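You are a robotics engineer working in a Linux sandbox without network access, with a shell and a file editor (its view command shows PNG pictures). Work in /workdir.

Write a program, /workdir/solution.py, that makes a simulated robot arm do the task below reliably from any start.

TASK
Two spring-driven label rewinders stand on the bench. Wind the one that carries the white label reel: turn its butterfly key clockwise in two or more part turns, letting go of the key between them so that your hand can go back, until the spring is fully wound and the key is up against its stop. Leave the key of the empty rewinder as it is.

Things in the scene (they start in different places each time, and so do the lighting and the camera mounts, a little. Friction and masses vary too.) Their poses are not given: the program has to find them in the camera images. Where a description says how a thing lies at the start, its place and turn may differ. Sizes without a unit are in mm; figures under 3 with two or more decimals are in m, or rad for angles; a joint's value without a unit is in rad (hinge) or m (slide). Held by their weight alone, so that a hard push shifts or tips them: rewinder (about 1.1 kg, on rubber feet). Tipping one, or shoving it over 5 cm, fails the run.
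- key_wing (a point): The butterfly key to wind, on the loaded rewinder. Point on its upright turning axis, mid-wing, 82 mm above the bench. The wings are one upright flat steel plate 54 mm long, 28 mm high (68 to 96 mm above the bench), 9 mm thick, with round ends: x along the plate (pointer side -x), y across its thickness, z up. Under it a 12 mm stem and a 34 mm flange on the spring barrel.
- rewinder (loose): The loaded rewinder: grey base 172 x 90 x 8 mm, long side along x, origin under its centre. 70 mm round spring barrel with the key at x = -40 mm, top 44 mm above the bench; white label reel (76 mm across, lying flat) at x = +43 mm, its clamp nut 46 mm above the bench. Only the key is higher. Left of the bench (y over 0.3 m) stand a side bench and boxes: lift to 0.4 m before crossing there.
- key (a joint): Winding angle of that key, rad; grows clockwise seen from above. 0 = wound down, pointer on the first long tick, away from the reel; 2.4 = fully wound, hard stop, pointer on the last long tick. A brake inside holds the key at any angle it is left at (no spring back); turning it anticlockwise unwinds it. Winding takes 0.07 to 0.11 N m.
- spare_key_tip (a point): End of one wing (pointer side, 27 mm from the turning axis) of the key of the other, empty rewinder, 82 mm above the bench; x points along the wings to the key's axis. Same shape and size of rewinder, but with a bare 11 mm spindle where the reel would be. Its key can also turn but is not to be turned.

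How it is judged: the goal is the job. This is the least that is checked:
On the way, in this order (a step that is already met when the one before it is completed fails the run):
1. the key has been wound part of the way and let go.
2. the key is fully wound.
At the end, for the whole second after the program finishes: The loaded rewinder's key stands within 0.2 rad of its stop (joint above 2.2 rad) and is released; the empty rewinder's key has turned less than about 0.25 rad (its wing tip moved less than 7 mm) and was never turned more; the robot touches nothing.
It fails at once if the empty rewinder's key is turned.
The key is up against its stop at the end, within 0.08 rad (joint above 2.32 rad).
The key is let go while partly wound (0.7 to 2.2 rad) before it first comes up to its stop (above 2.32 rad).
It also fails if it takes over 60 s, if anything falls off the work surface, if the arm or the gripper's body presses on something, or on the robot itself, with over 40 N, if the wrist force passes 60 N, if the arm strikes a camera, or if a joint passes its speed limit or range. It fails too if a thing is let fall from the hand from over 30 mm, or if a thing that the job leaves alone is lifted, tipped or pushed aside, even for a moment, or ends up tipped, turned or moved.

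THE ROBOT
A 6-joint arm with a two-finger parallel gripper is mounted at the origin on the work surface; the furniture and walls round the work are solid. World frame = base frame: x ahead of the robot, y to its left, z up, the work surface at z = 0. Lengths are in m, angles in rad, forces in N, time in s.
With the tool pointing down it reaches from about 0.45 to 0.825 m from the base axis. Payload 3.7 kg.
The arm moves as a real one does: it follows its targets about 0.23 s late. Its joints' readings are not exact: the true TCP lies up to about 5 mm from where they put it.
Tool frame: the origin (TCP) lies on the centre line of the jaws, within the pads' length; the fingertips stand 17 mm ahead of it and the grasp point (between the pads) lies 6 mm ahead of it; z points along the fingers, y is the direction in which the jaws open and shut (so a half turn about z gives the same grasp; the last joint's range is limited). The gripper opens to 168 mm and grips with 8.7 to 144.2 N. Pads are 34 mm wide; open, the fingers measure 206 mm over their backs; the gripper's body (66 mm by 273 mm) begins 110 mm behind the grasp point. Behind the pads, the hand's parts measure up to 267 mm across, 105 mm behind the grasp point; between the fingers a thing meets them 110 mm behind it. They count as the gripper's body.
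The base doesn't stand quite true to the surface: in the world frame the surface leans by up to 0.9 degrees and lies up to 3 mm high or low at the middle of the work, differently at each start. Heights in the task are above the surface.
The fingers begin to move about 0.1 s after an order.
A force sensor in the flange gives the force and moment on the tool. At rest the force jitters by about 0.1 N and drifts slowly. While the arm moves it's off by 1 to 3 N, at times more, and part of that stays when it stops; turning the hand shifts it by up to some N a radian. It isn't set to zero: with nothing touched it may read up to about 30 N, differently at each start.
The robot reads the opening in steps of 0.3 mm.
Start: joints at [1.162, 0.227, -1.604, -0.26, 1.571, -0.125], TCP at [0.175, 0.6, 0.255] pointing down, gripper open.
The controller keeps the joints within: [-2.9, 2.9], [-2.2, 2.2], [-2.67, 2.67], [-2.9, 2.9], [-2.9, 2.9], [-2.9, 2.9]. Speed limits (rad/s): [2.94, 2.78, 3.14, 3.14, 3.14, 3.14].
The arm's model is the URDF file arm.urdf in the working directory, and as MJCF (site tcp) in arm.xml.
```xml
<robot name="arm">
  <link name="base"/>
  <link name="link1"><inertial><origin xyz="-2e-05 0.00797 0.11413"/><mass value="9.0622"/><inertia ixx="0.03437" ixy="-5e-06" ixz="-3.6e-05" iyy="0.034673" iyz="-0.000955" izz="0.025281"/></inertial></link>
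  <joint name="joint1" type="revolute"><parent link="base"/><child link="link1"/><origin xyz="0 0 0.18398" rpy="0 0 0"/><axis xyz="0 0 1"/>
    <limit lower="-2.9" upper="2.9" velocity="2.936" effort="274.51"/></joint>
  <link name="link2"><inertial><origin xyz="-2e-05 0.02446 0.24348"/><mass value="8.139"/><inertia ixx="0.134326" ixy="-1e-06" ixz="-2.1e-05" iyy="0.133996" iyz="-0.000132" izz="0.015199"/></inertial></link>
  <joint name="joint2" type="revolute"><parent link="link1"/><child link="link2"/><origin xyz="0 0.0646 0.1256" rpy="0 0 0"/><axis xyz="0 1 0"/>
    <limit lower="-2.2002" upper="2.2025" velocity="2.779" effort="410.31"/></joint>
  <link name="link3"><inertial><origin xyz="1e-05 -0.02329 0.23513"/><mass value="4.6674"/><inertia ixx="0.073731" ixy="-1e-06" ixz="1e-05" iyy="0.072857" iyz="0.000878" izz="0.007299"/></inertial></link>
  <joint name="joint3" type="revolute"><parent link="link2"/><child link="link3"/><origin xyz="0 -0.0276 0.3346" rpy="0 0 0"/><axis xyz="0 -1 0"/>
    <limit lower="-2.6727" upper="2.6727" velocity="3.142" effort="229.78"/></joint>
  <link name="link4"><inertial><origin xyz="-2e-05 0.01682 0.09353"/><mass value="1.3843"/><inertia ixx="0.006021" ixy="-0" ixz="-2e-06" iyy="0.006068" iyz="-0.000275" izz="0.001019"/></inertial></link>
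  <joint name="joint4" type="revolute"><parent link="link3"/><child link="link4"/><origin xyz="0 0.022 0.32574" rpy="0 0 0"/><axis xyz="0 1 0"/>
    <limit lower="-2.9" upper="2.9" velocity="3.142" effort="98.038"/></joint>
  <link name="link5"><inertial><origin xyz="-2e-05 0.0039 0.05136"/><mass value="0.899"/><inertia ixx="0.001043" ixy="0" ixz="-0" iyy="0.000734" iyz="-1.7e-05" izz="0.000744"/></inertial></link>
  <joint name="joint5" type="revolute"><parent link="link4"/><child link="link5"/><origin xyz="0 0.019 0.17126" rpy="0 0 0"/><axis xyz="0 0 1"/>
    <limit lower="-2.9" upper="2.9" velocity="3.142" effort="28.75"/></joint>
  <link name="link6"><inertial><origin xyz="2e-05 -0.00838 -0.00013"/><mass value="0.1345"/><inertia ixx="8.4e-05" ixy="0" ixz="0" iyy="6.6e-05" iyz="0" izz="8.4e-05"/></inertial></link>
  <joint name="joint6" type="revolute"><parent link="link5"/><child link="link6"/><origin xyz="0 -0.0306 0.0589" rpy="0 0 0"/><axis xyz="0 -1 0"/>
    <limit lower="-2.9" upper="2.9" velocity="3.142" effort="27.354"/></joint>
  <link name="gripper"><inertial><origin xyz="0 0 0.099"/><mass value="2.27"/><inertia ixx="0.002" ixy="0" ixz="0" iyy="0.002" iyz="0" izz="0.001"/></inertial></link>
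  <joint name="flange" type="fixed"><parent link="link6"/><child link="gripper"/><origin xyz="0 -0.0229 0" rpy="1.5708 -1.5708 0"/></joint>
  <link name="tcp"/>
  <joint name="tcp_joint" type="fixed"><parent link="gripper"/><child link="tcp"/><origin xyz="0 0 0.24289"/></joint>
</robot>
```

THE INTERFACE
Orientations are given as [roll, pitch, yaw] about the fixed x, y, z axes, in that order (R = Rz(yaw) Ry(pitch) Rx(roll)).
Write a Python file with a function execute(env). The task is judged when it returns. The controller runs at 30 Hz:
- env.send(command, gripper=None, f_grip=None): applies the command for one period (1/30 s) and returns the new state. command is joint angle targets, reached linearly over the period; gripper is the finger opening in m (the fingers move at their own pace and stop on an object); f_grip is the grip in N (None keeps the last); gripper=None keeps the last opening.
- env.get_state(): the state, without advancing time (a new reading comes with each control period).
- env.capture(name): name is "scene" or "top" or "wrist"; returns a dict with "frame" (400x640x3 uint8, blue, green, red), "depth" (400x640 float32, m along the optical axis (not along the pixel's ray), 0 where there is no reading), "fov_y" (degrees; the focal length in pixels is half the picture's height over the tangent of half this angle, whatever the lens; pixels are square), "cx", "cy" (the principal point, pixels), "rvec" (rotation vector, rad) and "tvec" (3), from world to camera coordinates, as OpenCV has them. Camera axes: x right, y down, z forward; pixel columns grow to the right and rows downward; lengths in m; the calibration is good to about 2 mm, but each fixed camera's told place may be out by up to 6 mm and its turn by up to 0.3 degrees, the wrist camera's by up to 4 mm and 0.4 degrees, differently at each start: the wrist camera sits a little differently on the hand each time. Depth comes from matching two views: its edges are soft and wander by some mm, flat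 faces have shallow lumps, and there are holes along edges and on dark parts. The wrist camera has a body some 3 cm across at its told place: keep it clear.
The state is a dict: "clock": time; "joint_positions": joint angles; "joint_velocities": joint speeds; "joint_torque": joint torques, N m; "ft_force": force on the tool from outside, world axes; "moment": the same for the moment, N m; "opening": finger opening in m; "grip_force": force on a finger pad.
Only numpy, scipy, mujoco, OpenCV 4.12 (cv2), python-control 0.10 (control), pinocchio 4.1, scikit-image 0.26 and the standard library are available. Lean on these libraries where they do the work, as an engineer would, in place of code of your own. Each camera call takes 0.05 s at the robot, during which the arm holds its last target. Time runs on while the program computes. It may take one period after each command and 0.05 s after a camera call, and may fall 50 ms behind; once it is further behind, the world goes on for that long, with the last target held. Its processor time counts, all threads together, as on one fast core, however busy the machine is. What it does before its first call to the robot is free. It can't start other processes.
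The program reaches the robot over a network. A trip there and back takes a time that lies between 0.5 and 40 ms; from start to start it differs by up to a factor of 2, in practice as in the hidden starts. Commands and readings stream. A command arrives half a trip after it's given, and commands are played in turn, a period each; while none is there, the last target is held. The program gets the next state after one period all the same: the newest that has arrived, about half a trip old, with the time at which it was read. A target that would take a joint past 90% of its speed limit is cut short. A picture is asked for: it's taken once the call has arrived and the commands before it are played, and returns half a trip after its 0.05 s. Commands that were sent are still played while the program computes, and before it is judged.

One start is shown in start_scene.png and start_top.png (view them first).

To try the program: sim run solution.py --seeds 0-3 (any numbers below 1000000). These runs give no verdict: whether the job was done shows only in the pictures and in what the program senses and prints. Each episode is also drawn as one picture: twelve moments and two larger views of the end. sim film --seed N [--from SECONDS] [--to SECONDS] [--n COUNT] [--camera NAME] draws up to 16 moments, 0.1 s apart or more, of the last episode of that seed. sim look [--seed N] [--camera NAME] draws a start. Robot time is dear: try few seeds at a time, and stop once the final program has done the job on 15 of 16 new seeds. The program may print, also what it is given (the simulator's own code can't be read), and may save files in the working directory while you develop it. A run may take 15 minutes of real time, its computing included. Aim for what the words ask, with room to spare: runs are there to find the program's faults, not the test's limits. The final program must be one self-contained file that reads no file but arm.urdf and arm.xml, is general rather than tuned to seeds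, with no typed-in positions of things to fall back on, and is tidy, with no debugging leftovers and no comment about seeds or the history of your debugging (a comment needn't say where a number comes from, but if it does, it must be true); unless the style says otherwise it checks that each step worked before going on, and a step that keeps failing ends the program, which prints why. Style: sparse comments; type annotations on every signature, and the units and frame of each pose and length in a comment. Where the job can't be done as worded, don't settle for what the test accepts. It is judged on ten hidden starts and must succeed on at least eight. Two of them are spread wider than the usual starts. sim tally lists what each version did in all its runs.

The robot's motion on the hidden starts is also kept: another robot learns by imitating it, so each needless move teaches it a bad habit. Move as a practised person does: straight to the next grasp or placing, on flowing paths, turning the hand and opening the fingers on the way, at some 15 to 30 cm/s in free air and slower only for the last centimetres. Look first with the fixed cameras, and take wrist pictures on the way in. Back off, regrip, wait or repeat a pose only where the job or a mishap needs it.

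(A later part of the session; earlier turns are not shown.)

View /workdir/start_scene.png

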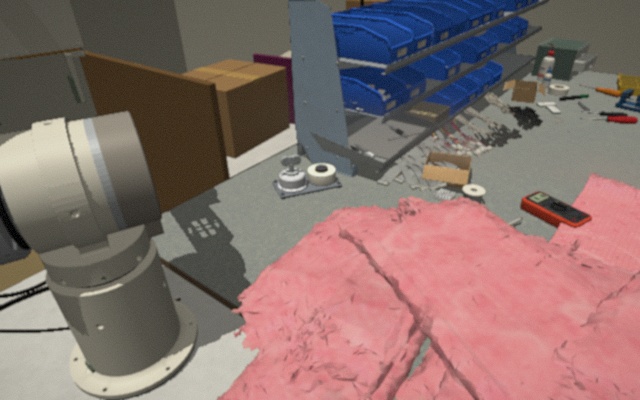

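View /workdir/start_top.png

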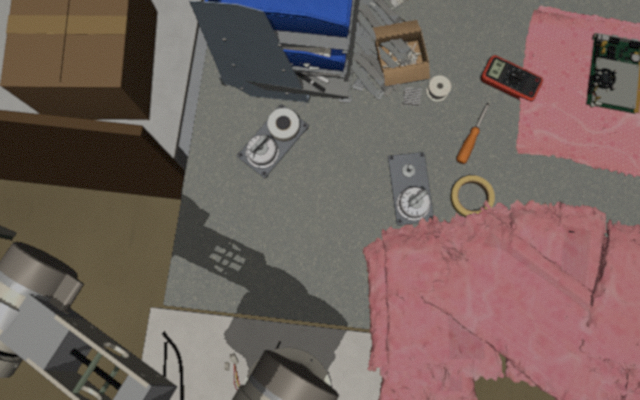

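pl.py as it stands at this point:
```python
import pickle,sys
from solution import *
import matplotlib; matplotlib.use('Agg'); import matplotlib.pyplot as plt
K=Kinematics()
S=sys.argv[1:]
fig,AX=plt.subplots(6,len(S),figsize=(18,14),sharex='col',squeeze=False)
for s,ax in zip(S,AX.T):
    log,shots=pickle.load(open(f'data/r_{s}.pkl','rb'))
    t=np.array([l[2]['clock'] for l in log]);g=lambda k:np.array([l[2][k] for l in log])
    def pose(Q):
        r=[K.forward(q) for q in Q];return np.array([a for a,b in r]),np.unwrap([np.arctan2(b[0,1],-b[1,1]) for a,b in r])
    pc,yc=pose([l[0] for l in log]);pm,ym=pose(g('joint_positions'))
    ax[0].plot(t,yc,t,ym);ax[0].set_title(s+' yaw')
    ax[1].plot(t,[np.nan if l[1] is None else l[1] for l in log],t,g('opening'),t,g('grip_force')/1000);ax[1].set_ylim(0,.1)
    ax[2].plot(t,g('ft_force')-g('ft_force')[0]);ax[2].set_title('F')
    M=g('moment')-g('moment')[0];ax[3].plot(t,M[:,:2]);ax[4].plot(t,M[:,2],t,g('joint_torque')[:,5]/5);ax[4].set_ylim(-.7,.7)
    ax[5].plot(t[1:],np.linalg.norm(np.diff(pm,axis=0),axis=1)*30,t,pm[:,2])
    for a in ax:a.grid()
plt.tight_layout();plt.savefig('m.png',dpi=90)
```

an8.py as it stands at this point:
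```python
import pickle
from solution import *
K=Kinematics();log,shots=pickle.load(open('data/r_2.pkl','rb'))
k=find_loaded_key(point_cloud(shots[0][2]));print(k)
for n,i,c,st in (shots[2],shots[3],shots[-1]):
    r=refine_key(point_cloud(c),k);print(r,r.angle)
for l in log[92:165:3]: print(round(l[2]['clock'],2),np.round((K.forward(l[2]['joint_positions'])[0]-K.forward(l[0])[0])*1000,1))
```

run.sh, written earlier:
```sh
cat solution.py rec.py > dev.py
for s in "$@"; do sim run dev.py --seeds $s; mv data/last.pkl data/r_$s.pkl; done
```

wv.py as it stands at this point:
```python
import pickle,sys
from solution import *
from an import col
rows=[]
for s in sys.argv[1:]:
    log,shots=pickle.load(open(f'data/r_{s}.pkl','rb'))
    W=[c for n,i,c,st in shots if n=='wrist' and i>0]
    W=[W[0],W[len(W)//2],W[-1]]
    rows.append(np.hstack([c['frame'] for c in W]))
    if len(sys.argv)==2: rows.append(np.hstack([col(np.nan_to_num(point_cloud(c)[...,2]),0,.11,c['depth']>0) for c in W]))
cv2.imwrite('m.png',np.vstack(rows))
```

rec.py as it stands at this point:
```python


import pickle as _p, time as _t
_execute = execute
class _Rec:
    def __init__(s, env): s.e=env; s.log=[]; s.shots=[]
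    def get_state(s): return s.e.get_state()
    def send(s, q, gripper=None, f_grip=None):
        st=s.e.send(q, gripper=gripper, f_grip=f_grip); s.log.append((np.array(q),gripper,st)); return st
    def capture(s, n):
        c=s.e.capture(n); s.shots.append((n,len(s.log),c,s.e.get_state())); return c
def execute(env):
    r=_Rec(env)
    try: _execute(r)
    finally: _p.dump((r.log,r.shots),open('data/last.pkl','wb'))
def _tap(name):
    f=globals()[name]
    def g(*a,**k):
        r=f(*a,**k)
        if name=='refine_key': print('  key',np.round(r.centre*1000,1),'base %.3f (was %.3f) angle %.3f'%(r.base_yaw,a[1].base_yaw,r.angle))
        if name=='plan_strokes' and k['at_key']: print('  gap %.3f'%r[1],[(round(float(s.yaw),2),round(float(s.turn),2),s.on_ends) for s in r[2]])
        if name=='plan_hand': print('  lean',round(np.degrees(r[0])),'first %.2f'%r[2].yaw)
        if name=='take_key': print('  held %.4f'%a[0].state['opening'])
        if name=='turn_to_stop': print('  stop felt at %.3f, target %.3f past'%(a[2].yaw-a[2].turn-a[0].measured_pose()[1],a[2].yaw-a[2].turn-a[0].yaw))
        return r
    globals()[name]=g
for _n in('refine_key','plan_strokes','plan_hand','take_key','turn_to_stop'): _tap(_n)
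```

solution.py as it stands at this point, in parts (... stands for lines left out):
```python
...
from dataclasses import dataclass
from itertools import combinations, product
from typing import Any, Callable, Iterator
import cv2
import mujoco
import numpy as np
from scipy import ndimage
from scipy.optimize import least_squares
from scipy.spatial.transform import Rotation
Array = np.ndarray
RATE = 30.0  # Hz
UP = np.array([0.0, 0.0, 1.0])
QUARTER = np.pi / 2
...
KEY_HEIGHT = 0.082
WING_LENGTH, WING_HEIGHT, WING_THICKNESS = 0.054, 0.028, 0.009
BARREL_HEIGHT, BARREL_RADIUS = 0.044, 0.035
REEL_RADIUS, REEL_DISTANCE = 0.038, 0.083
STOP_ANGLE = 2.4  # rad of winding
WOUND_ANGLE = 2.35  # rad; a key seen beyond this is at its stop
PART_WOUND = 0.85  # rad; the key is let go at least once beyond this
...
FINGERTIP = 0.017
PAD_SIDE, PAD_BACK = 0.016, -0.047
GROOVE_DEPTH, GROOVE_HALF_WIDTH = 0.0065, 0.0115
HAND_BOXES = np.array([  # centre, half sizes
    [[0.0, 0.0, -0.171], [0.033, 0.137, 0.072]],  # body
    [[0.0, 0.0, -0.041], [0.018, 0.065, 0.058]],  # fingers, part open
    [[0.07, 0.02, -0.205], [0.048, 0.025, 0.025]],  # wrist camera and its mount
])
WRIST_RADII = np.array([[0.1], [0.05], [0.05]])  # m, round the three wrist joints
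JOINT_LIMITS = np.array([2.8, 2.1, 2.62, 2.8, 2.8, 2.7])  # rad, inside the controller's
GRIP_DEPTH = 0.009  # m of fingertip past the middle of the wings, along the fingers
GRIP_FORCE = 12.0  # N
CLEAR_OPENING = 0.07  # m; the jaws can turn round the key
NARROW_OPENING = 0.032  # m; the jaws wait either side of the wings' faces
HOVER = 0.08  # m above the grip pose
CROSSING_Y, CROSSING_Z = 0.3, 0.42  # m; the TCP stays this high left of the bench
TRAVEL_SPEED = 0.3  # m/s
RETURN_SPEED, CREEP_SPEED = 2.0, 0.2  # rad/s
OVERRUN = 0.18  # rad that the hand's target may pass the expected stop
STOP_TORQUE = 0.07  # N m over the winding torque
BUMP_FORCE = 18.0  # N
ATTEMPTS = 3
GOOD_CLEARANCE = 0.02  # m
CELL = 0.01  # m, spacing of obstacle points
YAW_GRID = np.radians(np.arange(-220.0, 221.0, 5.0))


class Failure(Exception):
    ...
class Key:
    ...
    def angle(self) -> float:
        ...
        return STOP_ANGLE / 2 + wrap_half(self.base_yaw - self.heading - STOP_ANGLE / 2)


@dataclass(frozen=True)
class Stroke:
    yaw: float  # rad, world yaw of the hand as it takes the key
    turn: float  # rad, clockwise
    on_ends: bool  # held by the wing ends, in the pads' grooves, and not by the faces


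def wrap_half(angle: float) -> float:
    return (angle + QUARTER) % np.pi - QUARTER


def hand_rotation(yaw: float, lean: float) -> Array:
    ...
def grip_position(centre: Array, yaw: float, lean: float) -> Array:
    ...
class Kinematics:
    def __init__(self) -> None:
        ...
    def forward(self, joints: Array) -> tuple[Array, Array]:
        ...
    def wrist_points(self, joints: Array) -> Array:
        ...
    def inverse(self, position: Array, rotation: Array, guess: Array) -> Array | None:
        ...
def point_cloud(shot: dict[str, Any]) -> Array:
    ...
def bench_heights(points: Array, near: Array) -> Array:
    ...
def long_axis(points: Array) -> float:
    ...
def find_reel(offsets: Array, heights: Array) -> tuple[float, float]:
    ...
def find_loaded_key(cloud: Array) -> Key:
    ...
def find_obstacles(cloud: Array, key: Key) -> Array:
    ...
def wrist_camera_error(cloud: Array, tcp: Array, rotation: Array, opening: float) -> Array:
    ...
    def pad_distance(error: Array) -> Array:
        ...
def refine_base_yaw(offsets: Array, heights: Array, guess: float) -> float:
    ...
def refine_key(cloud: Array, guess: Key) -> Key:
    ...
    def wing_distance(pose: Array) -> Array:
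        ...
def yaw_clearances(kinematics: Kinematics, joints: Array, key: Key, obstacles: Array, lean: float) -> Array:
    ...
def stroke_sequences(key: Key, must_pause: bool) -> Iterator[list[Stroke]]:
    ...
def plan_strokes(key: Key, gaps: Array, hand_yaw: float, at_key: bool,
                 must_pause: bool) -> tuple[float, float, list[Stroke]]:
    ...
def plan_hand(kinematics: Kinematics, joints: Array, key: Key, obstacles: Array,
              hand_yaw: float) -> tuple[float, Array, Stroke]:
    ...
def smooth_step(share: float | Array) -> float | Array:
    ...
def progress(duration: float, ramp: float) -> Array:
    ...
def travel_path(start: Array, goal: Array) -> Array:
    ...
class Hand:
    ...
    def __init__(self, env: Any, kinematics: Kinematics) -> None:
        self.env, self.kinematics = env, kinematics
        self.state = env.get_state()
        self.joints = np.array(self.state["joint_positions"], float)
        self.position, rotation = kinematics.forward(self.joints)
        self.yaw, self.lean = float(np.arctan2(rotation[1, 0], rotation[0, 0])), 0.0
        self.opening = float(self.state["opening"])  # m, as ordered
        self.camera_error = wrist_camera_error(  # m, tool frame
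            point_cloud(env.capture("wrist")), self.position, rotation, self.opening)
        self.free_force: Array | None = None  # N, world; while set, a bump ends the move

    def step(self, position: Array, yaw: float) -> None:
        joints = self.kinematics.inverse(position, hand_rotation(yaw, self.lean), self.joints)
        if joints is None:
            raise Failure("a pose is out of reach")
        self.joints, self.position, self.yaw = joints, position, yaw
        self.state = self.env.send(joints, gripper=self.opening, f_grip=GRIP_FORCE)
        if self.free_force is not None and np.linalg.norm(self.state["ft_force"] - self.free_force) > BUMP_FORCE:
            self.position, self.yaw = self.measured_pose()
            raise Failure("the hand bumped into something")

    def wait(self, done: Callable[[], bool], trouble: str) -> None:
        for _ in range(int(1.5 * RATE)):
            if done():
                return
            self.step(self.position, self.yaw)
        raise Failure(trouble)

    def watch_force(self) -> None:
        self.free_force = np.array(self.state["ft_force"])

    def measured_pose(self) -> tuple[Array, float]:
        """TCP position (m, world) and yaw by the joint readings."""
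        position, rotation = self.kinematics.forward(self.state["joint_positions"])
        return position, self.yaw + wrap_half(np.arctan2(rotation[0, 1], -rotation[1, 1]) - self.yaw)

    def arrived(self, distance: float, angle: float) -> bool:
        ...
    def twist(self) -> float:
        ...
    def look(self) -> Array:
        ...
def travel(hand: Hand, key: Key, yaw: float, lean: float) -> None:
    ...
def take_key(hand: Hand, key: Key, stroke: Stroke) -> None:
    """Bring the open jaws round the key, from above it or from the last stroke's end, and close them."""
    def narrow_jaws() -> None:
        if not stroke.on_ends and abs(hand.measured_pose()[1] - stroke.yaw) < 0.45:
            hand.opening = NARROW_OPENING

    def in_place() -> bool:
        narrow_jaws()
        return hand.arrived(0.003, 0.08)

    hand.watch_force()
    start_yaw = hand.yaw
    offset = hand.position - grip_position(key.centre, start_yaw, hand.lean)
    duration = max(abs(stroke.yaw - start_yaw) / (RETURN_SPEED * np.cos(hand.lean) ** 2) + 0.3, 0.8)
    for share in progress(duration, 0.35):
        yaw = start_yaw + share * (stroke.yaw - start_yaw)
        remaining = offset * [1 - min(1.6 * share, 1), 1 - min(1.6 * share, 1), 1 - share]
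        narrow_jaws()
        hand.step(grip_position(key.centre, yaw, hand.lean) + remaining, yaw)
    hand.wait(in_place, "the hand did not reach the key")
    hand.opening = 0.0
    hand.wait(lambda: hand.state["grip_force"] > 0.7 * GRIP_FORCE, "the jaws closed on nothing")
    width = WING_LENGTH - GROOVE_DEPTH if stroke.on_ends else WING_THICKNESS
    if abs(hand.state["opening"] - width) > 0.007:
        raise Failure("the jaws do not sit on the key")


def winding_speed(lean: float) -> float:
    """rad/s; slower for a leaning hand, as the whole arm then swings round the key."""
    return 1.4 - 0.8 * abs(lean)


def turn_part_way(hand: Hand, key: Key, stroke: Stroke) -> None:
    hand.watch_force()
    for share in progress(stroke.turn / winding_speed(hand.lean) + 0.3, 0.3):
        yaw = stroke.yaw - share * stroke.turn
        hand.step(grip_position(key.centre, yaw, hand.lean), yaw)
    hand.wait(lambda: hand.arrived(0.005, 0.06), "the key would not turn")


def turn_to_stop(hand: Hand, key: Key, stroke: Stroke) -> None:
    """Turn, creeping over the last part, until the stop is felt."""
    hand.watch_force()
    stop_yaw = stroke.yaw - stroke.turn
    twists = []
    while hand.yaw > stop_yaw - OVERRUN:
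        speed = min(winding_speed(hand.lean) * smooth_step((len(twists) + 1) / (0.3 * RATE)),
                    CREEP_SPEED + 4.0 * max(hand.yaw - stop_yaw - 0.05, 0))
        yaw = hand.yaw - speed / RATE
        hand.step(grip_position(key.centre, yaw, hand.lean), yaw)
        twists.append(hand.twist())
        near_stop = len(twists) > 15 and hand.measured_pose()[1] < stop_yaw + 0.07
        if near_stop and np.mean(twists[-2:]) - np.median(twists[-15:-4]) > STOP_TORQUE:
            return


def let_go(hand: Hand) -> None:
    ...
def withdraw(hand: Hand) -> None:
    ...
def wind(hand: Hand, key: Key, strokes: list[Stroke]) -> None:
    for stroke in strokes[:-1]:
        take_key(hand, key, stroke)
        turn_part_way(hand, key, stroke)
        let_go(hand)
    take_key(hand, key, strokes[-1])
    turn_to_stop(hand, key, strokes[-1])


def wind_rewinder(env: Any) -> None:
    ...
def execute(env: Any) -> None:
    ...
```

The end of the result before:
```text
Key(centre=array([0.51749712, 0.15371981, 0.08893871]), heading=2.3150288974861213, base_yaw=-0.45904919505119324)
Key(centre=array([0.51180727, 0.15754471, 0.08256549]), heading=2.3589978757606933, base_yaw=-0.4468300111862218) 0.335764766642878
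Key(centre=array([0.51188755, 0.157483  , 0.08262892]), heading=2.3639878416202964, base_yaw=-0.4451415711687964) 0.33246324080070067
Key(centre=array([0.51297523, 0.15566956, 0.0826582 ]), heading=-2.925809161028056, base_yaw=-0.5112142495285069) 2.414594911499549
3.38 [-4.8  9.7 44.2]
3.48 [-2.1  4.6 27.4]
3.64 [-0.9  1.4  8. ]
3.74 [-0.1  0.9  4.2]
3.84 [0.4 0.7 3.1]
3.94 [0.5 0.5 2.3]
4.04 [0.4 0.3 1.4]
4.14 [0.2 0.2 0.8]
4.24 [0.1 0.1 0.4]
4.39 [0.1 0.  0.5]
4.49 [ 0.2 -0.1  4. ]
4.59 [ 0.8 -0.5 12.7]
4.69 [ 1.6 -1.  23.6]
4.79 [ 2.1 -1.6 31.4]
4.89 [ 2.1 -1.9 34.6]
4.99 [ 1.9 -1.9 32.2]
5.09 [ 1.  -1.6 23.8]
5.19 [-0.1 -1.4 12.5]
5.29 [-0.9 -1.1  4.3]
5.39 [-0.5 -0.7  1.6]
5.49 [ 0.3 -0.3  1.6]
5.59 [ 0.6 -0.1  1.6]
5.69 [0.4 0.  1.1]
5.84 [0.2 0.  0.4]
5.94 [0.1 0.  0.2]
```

```bash
cd /workdir; bash run.sh 2 21 14; python pl.py 2 21 14
```

View /workdir/m.png

```text
seed 2: ran (12.55 s, 0.28 s of it while the program computed)
  peaks (forces smoothed over 0.04 s; joint_speed as a share of its limit): {'wrist_N': 18.25, 'joint_speed': 0.64}
  printed:
      lean 0 first -0.83
      key [514.4 157.3  83. ] base -0.447 (was -0.459) angle 0.362
      gap 0.029 [(-0.81, 1.04, False), (1.29, 1.0, False)]
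    Winding from 0.36 rad in 2 strokes.
      held 0.0092
      held 0.0088
      stop felt at 0.029, target 0.073 past
      key [514.6 157.8  83. ] base -0.466 (was -0.447) angle 2.385
    The key is at its stop: seen at 2.39 rad.
seed 2 drawn, picture: /workdir/pics/film_12_2.png
1 run
seed 21: ran (13.71 s, 0.8 s of it while the program computed)
  peaks (forces smoothed over 0.04 s; joint_speed as a share of its limit): {'wrist_N': 23.14, 'joint_speed': 0.33}
  printed:
      lean 30 first 0.34
      key [603.9  22.4  80.9] base -0.877 (was -0.877) angle 0.259
      gap 0.026 [(0.44, 1.04, True), (0.96, 1.1, False)]
    Winding from 0.26 rad in 2 strokes.
      held 0.0534
    Backing off: the hand bumped into something.
      key [603.9  22.   80.9] base -0.814 (was -0.877) angle 0.590
      gap 0.026 [(0.17, 0.81, True), (0.93, 1.0, False)]
    Winding from 0.59 rad in 2 strokes.
      held 0.0534
    Backing off: the hand bumped into something.
      key [604.   21.5  81.1] base -0.819 (was -0.814) angle 0.752
      gap 0.026 [(-0.0, 0.65, True), (0.92, 1.0, False)]
    Winding from 0.75 rad in 2 strokes.
      held 0.0534
    Backing off: the hand bumped into something.
      key [603.9  21.5  81.1] base -0.815 (was -0.819) angle 0.948
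    Stopped: the key stands at only 0.95 rad after 3 attempts.
seed 21 drawn, picture: /workdir/pics/film_13_21.png
1 run
seed 14: ran (14.12 s, 0.57 s of it while the program computed)
  peaks (forces smoothed over 0.04 s; joint_speed as a share of its limit): {'wrist_N': 22.24, 'joint_speed': 0.45}
  printed:
      lean -30 first 0.11
      key [ 482.2 -284.2   83. ] base 0.490 (was 0.471) angle 0.285
      gap 0.014 [(0.21, 0.82, False), (0.96, 1.3, True)]
    Winding from 0.28 rad in 2 strokes.
      held 0.0088
      held 0.0534
      stop felt at 0.091, target 0.134 past
      key [ 481.4 -284.3   82.7] base 0.445 (was 0.490) angle 2.396
    The key is at its stop: seen at 2.40 rad.
seed 14 drawn, picture: /workdir/pics/film_14_14.png
1 run
```

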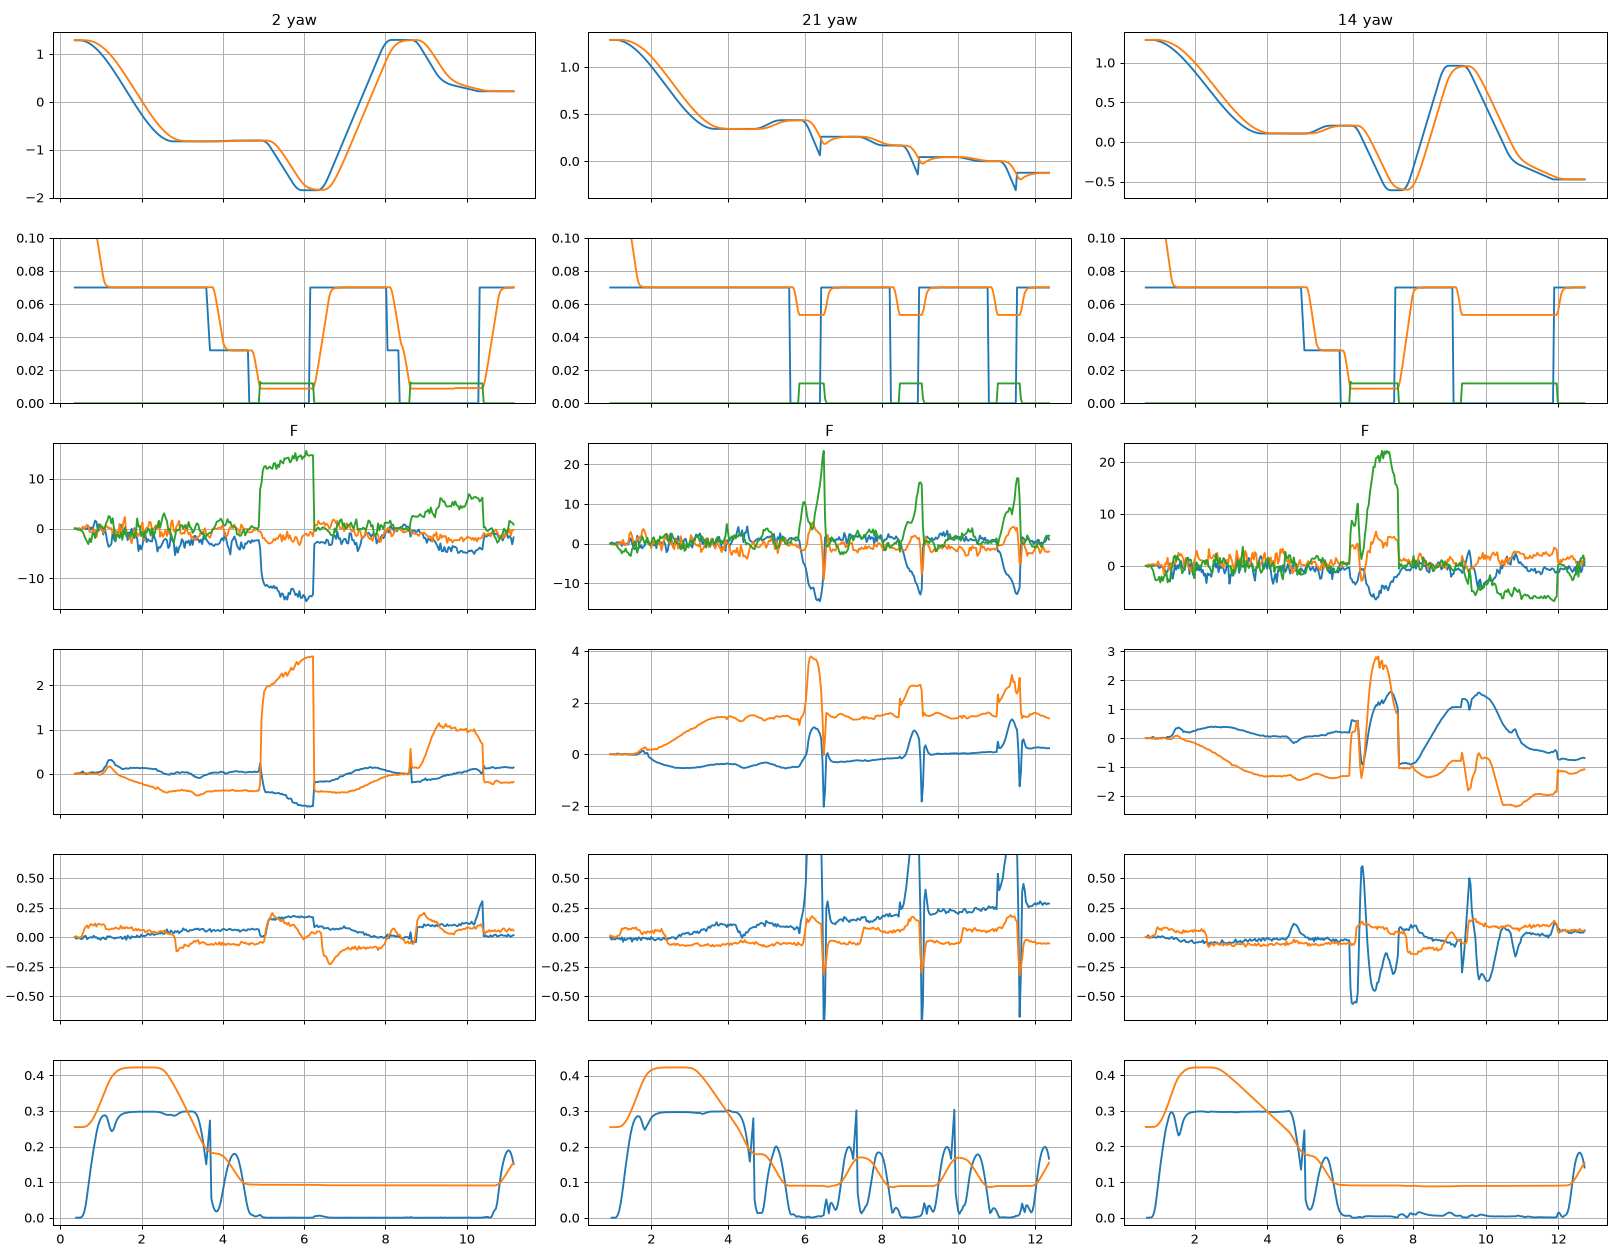

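```bash
cd /workdir; cat > id.py <<'E'
import pickle,sys
from solution import *
import matplotlib; matplotlib.use('Agg'); import matplotlib.pyplot as plt
from scipy.signal import lfilter
np.set_printoptions(precision=3,suppress=True,linewidth=200)
K=Kinematics()
fig,AX=plt.subplots(4,3,figsize=(18,14))
for s,ax in zip((2,21,14),AX.T):
    log,shots=pickle.load(open(f'data/r_{s}.pkl','rb'))
    t=np.array([l[2]['clock'] for l in log]);Q=np.array([l[2]['joint_positions'] for l in log]);C=np.array([l[0] for l in log])
    tt=np.arange(t[0]-.2,t[-1],.002)
    def sim(p,j):
        u=np.interp(tt-p[0],t,C[:,j]);u0=u[0];u=u-u0
        for T in p[1:]:
            a=np.exp(-.002/abs(T));u=lfilter([1-a],[1,-a],u)
        return np.interp(t,tt,u)+u0
    E=[]
    for j in range(6):
        f=least_squares(lambda p:sim(p,j)-Q[:,j],[.08,.1,.04],loss='soft_l1',f_scale=.001);print(s,j,f.x,f.x.sum(),1000*f.fun.std());E.append(-f.fun*1000)
    ax[0].plot(t,np.array(E).T);ax[0].legend('123456');ax[0].set_ylim(-8,8)
    def keyp(q):
        p,R=K.forward(q);return p+.008*R[:,2]
    P=np.array([keyp(q) for q in Q]);Pc=np.array([keyp(q) for q in C])
    i=np.argmin(Pc[:,2]);ax[1].plot(t,(P-Pc[i])*1000);ax[1].set_ylim(-5,5)
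    Pm=np.array([keyp(q) for q in Q-np.array(E).T/1000]);ax[2].plot(t,(Pm-Pc[i])*1000);ax[2].set_ylim(-5,5)
    ax[3].plot(t,C-C[i])
    ax[3].set_ylim(-.5,.5)
    for a in ax:a.grid()
plt.tight_layout();plt.savefig('m.png',dpi=90)
E
python id.py
```

View /workdir/m.png

```text
2 0 [0.084 0.112 0.026] 0.22208812728158545 0.3016339209358884
2 1 [0.112 0.109 0.   ] 0.22114109192846954 0.9047151843838971
2 2 [0.093 0.131 0.   ] 0.22454176781341403 0.8018057474528708
2 3 [0.037 0.126 0.059] 0.22139265919092813 0.6126141259963366
2 4 [0.08 0.1  0.04] 0.22 0.23274322205023837
2 5 [0.036 0.122 0.062] 0.22036789886325198 0.6131999672497986
21 0 [0.07  0.066 0.086] 0.22169497332828497 1.3294672912203835
21 1 [0.097 0.111 0.012] 0.22019591335524913 2.1594033021595096
21 2 [0.084 0.132 0.011] 0.2264873277207932 1.219608205873945
21 3 [0.041 0.127 0.053] 0.2221353696184262 1.670290001769042
21 4 [0.066 0.074 0.083] 0.22237882577311355 1.4894737391023587
21 5 [0.046 0.114 0.06 ] 0.22027958001978837 3.4238328784505927
14 0 [0.085 0.11  0.027] 0.22208927080285767 0.5574931048624553
14 1 [0.112 0.112 0.   ] 0.2242049082486522 0.9645461948640028
14 2 [0.069 0.128 0.026] 0.2229731949239251 0.9219792325027455
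14 3 [0.039 0.125 0.057] 0.220971791373051 0.7812503390740225
14 4 [ 0.085  0.138 -0.   ] 0.22289410824732483 0.820151687905995
14 5 [0.041 0.127 0.053] 0.22106882607207773 0.5506624876628666
```

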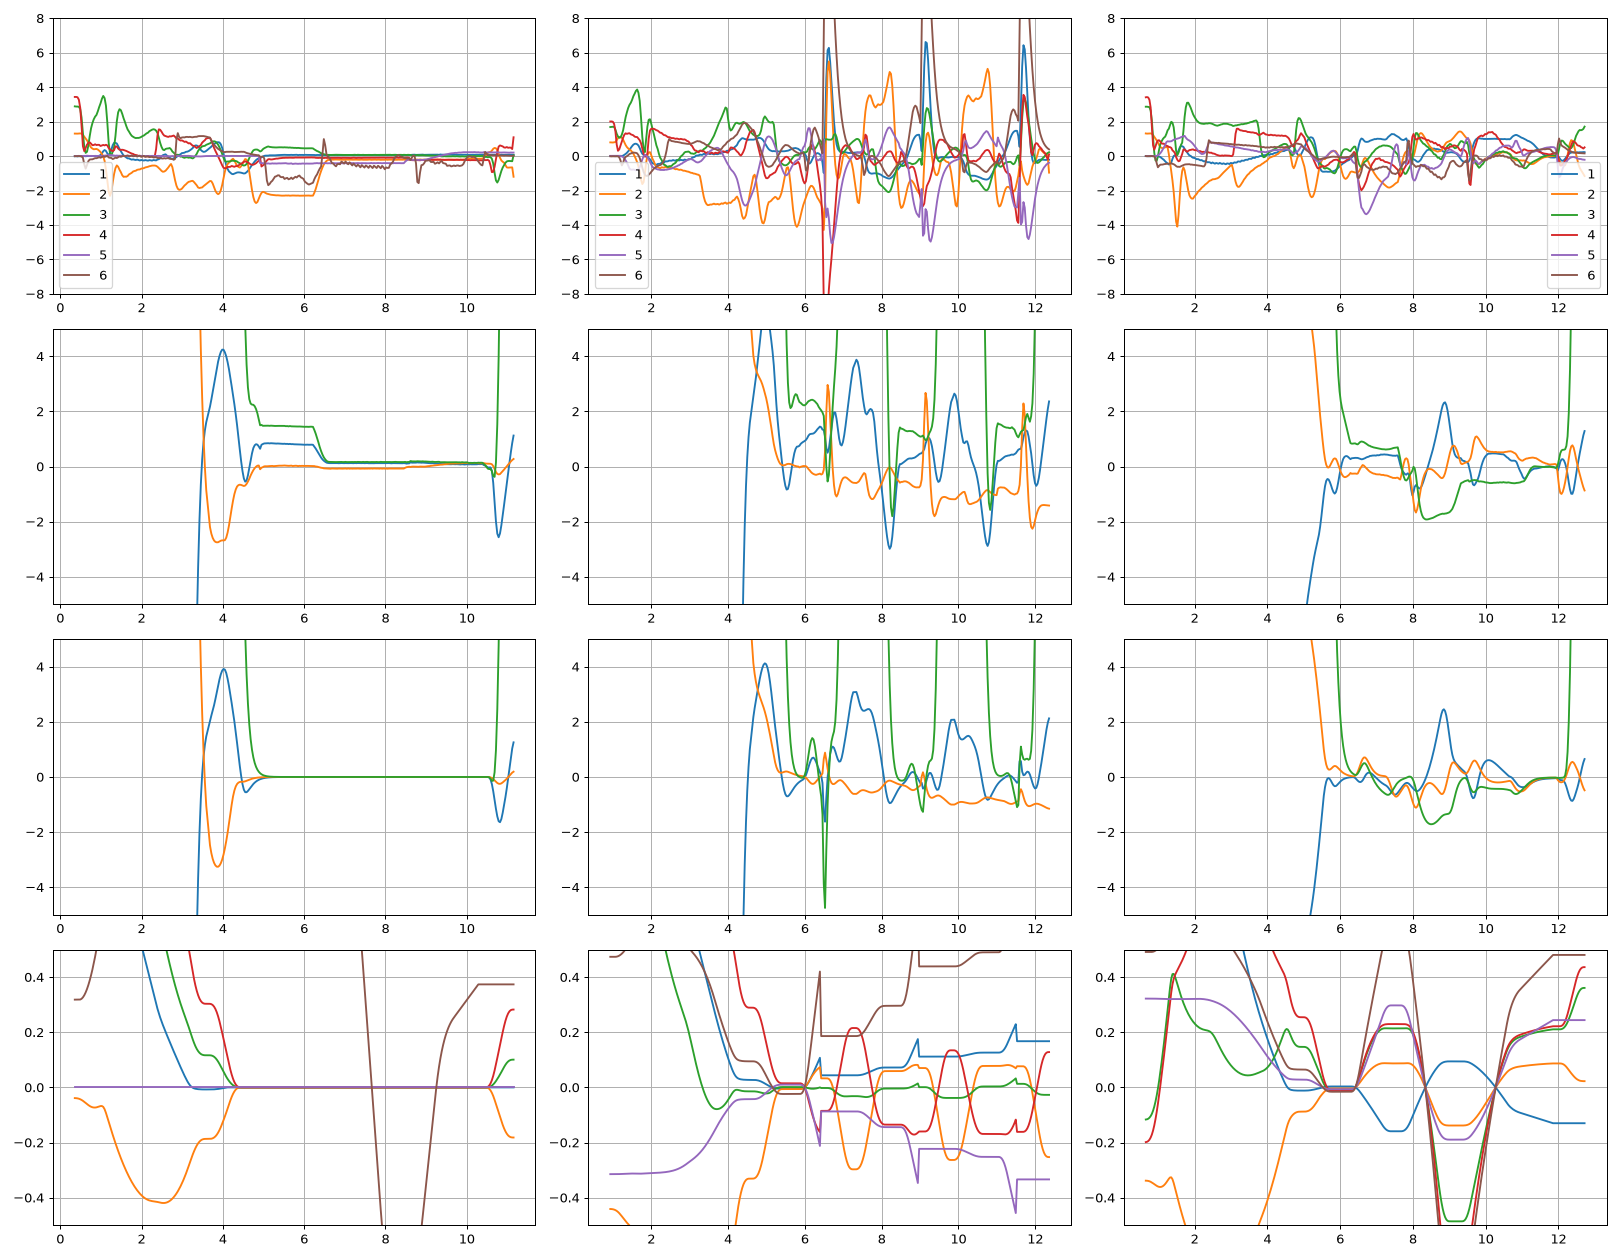

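```bash
cd /workdir; cat > tw.py <<'E'
import pickle,sys
from solution import *
import matplotlib; matplotlib.use('Agg'); import matplotlib.pyplot as plt
K=Kinematics();S=sys.argv[1:]
fig,AX=plt.subplots(3,len(S),figsize=(18,11),squeeze=False)
for s,ax in zip(S,AX.T):
    log,shots=pickle.load(open(f'data/r_{s}.pkl','rb'));log=log[shots[2][1]:]
    t=np.array([l[2]['clock'] for l in log]);g=lambda k:np.array([l[2][k] for l in log])
    R=np.array([K.forward(q)[1] for q in g('joint_positions')])
    tw=-(g('moment')*R[:,:,2]).sum(1);ax[0].plot(t,tw-tw[0],t,g('grip_force')/100);ax[0].set_title(s)
    ax[1].plot(t,g('ft_force')-g('ft_force')[10:20].mean(0))
    ax[2].plot(t,np.unwrap(np.arctan2(R[:,0,1],-R[:,1,1])))
    for a in ax:a.grid()
plt.tight_layout();plt.savefig('m2.png',dpi=90)
E
python tw.py 2 14; python wv.py 21 14
```

View /workdir/m2.png

View /workdir/m.png

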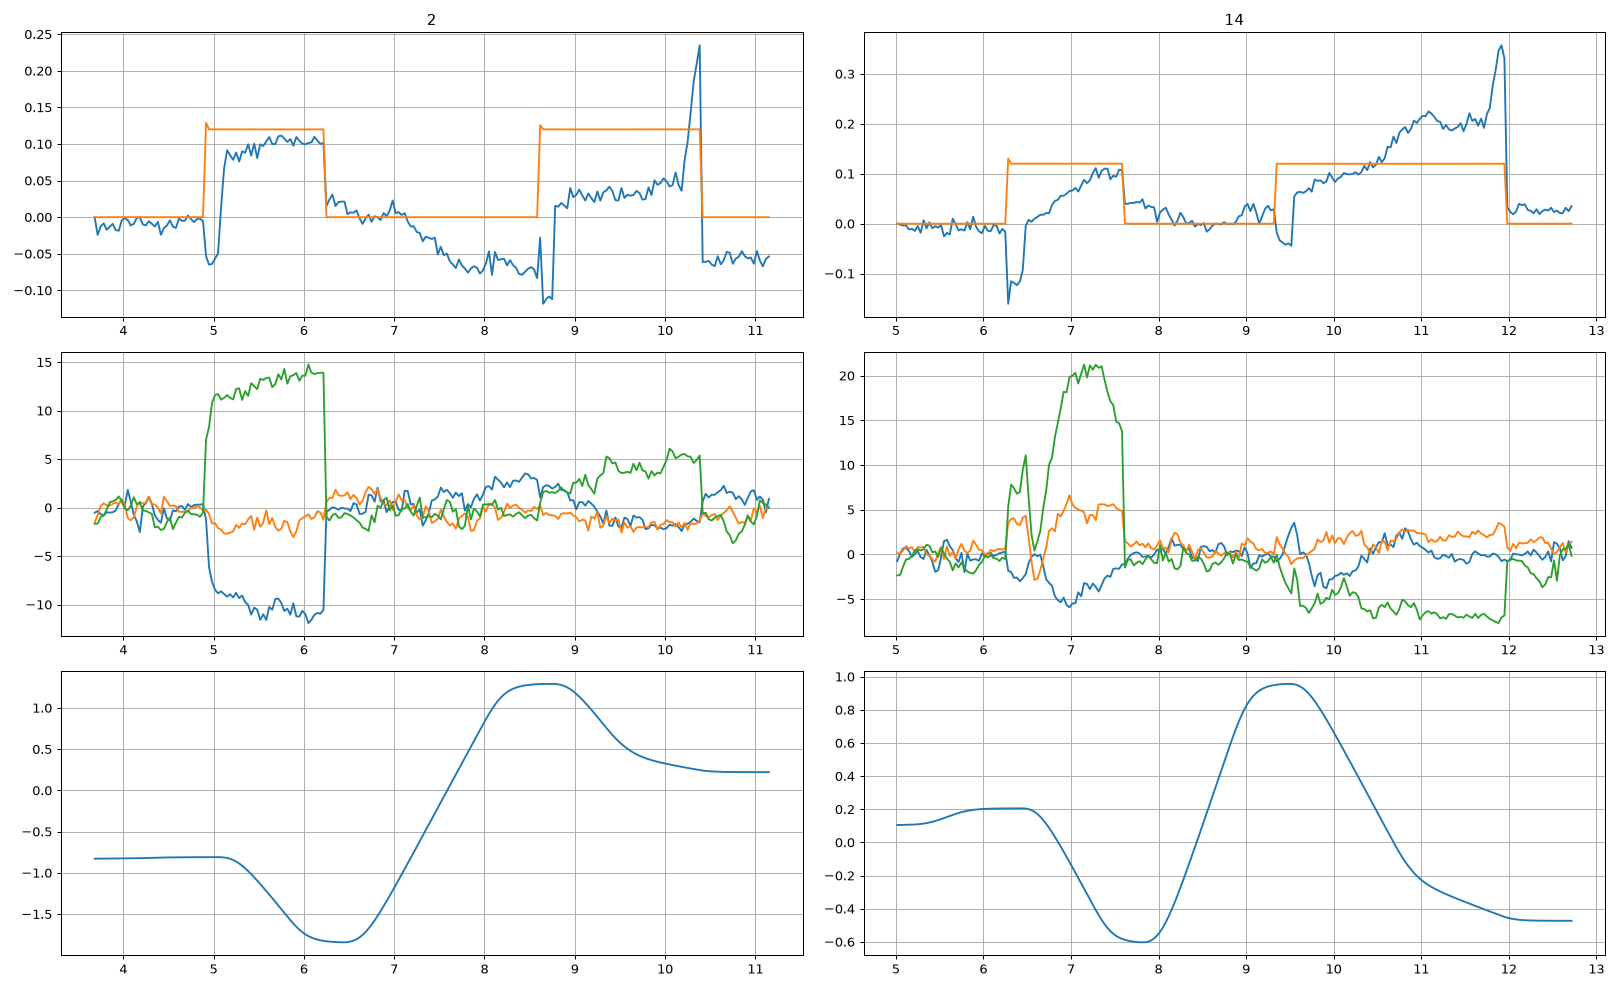

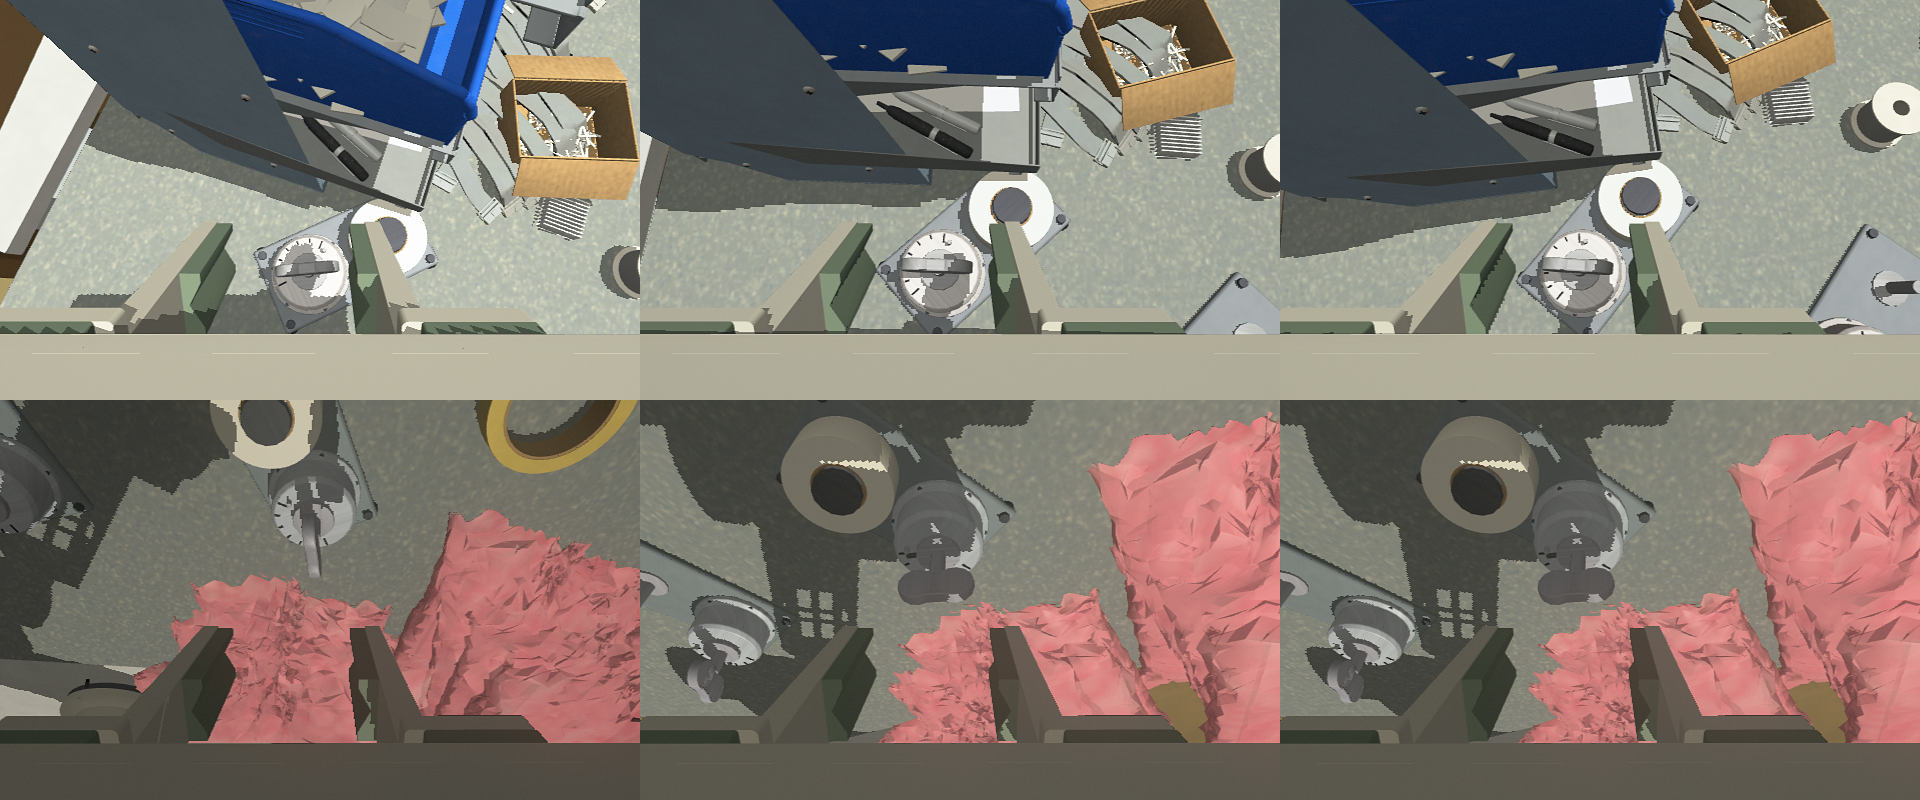

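```bash
cd /workdir; python - <<'E'
s=open('solution.py').read()
def rep(a,b):
    global s
    assert s.count(a)==1,a
    s=s.replace(a,b)
rep("BUMP_FORCE = 18.0  # N\n","BUMP_FORCE = 28.0  # N\nYIELD_RATE, YIELD_DEADBAND = 0.0004, 1.5  # m/s per N, and N\n")
rep("held by the wing ends, in the pads' grooves, and not by the faces","held by the wings' ends and not by their faces")
rep("WING_LENGTH - GROOVE_DEPTH if","WING_LENGTH if")
rep("- width) > 0.007","- width) > 0.004")
rep('''        self.free_force: Array | None = None  # N, world; while set, a bump ends the move
''','''        self.force = np.array(self.state["ft_force"], float)  # N, world, smoothed
        self.free_force: Array | None = None  # N, world, read with nothing touched; while set, a bump ends the move
''')
rep('''        if self.free_force is not None and np.linalg.norm(self.state["ft_force"] - self.free_force) > BUMP_FORCE:
''','''        self.force = (self.force + self.state["ft_force"]) / 2
        if self.free_force is not None and np.linalg.norm(self.force - self.free_force) > BUMP_FORCE:
''')
rep('''    def watch_force(self) -> None:
        self.free_force = np.array(self.state["ft_force"])
''','''    def turn_held(self, yaw: float) -> None:
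        """Step to a yaw about the held key's axis, giving way to the force that the key puts on the hand."""
        load = self.force - self.free_force
        excess = load * (1 - YIELD_DEADBAND / max(np.linalg.norm(load), YIELD_DEADBAND))
        centre = self.position - grip_position(np.zeros(3), self.yaw, self.lean) + YIELD_RATE * excess / RATE
        self.step(grip_position(centre, yaw, self.lean), yaw)
''')
rep('''    hand.watch_force()
    start_yaw = hand.yaw
''','''    hand.free_force = hand.force
    start_yaw = hand.yaw
''')
rep("hand.arrived(0.003, 0.08)","hand.arrived(0.0025, 0.06)")
rep('''    hand.opening = 0.0
''','''    hand.opening, hand.free_force = 0.0, hand.force
''')
rep('''        raise Failure("the jaws do not sit on the key")
''','''        raise Failure("the jaws do not sit on the key")
    hand.position = hand.measured_pose()[0]  # so that the arm's last settling does not load the key
''')
rep('''def turn_part_way(hand: Hand, key: Key, stroke: Stroke) -> None:
    hand.watch_force()
''','''def turn_part_way(hand: Hand, stroke: Stroke) -> None:
''')
rep('''        yaw = stroke.yaw - share * stroke.turn
        hand.step(grip_position(key.centre, yaw, hand.lean), yaw)
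    hand.wait(lambda: hand.arrived(0.005, 0.06)''','''        hand.turn_held(stroke.yaw - share * stroke.turn)
    hand.wait(lambda: hand.arrived(0.005, 0.05)''')
rep("def turn_to_stop(hand: Hand, key: Key, stroke","def turn_to_stop(hand: Hand, stroke")
rep("    hand.watch_force()\n","")
rep('''        yaw = hand.yaw - speed / RATE
        hand.step(grip_position(key.centre, yaw, hand.lean), yaw)
''','''        hand.turn_held(hand.yaw - speed / RATE)
''')
rep("stop_yaw + 0.07","stop_yaw + 0.1")
rep("turn_part_way(hand, key, stroke)","turn_part_way(hand, stroke)")
rep("turn_to_stop(hand, key, strokes","turn_to_stop(hand, strokes")
rep('''    for share in progress(duration, 0.35):''','''    for share in progress(duration, 0.4):''')
rep("+ 0.3, 0.8)","+ 0.35, 0.85)")
rep("    return 1.4 - 0.8 * abs(lean)","    return 1.4 - 1.0 * abs(lean)")
rep('''    for share in progress(stroke.turn / winding_speed(hand.lean) + 0.3, 0.3):''','''    ramp = winding_ramp(hand.lean)
    for share in progress(stroke.turn / winding_speed(hand.lean) + ramp, ramp):''')
rep("(0.3 * RATE)","(winding_ramp(hand.lean) * RATE)")
rep("def turn_part_way",'''def winding_ramp(lean: float) -> float:
    """s taken to reach the winding speed."""
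    return 0.3 + 0.5 * abs(lean)


def turn_part_way''')
open('solution.py','w').write(s)
E
sed -i 's/a\[2\]\.yaw-a\[2\]\.turn/a[1].yaw-a[1].turn/g' rec.py
cat > an8.py <<'E'
import pickle,sys
from solution import *
import solution as S
import matplotlib; matplotlib.use('Agg'); import matplotlib.pyplot as plt
fig,AX=plt.subplots(3,4,figsize=(18,13));AX=iter(AX.ravel())
f=S.refine_base_yaw
def g(o,h,guess):
    a=next(AX);m=np.linalg.norm(o,axis=1)<.14;a.scatter(*o[m].T,c=h[m],s=3,vmin=0,vmax=.06,cmap='turbo');a.set_aspect(1)
    r=f(o,h,guess);a.add_patch(plt.Circle(.083*np.array([np.cos(r),np.sin(r)]),.038,fill=False));a.set_title(f'{guess:.3f} {r:.3f}');return r
S.refine_base_yaw=g
fr=S.find_reel
def g2(o,h):
    r=fr(o,h)
    if r[1]>.5:
        a=next(AX);m=np.linalg.norm(o,axis=1)<.14;a.scatter(*o[m].T,c=h[m],s=8,vmin=0,vmax=.06,cmap='turbo');a.set_aspect(1);a.set_title(str(r))
        a.add_patch(plt.Circle(.083*np.array([np.cos(r[0]),np.sin(r[0])]),.038,fill=False))
    return r
S.find_reel=g2
for s in (21,14,2):
    log,shots=pickle.load(open(f'data/r_{s}.pkl','rb'))
    k=find_loaded_key(point_cloud(shots[0][2]))
    for n,i,c,st in shots[2:]: refine_key(point_cloud(c),k)
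plt.tight_layout();plt.savefig('m.png',dpi=90)
E
python an8.py
```

View /workdir/m.png

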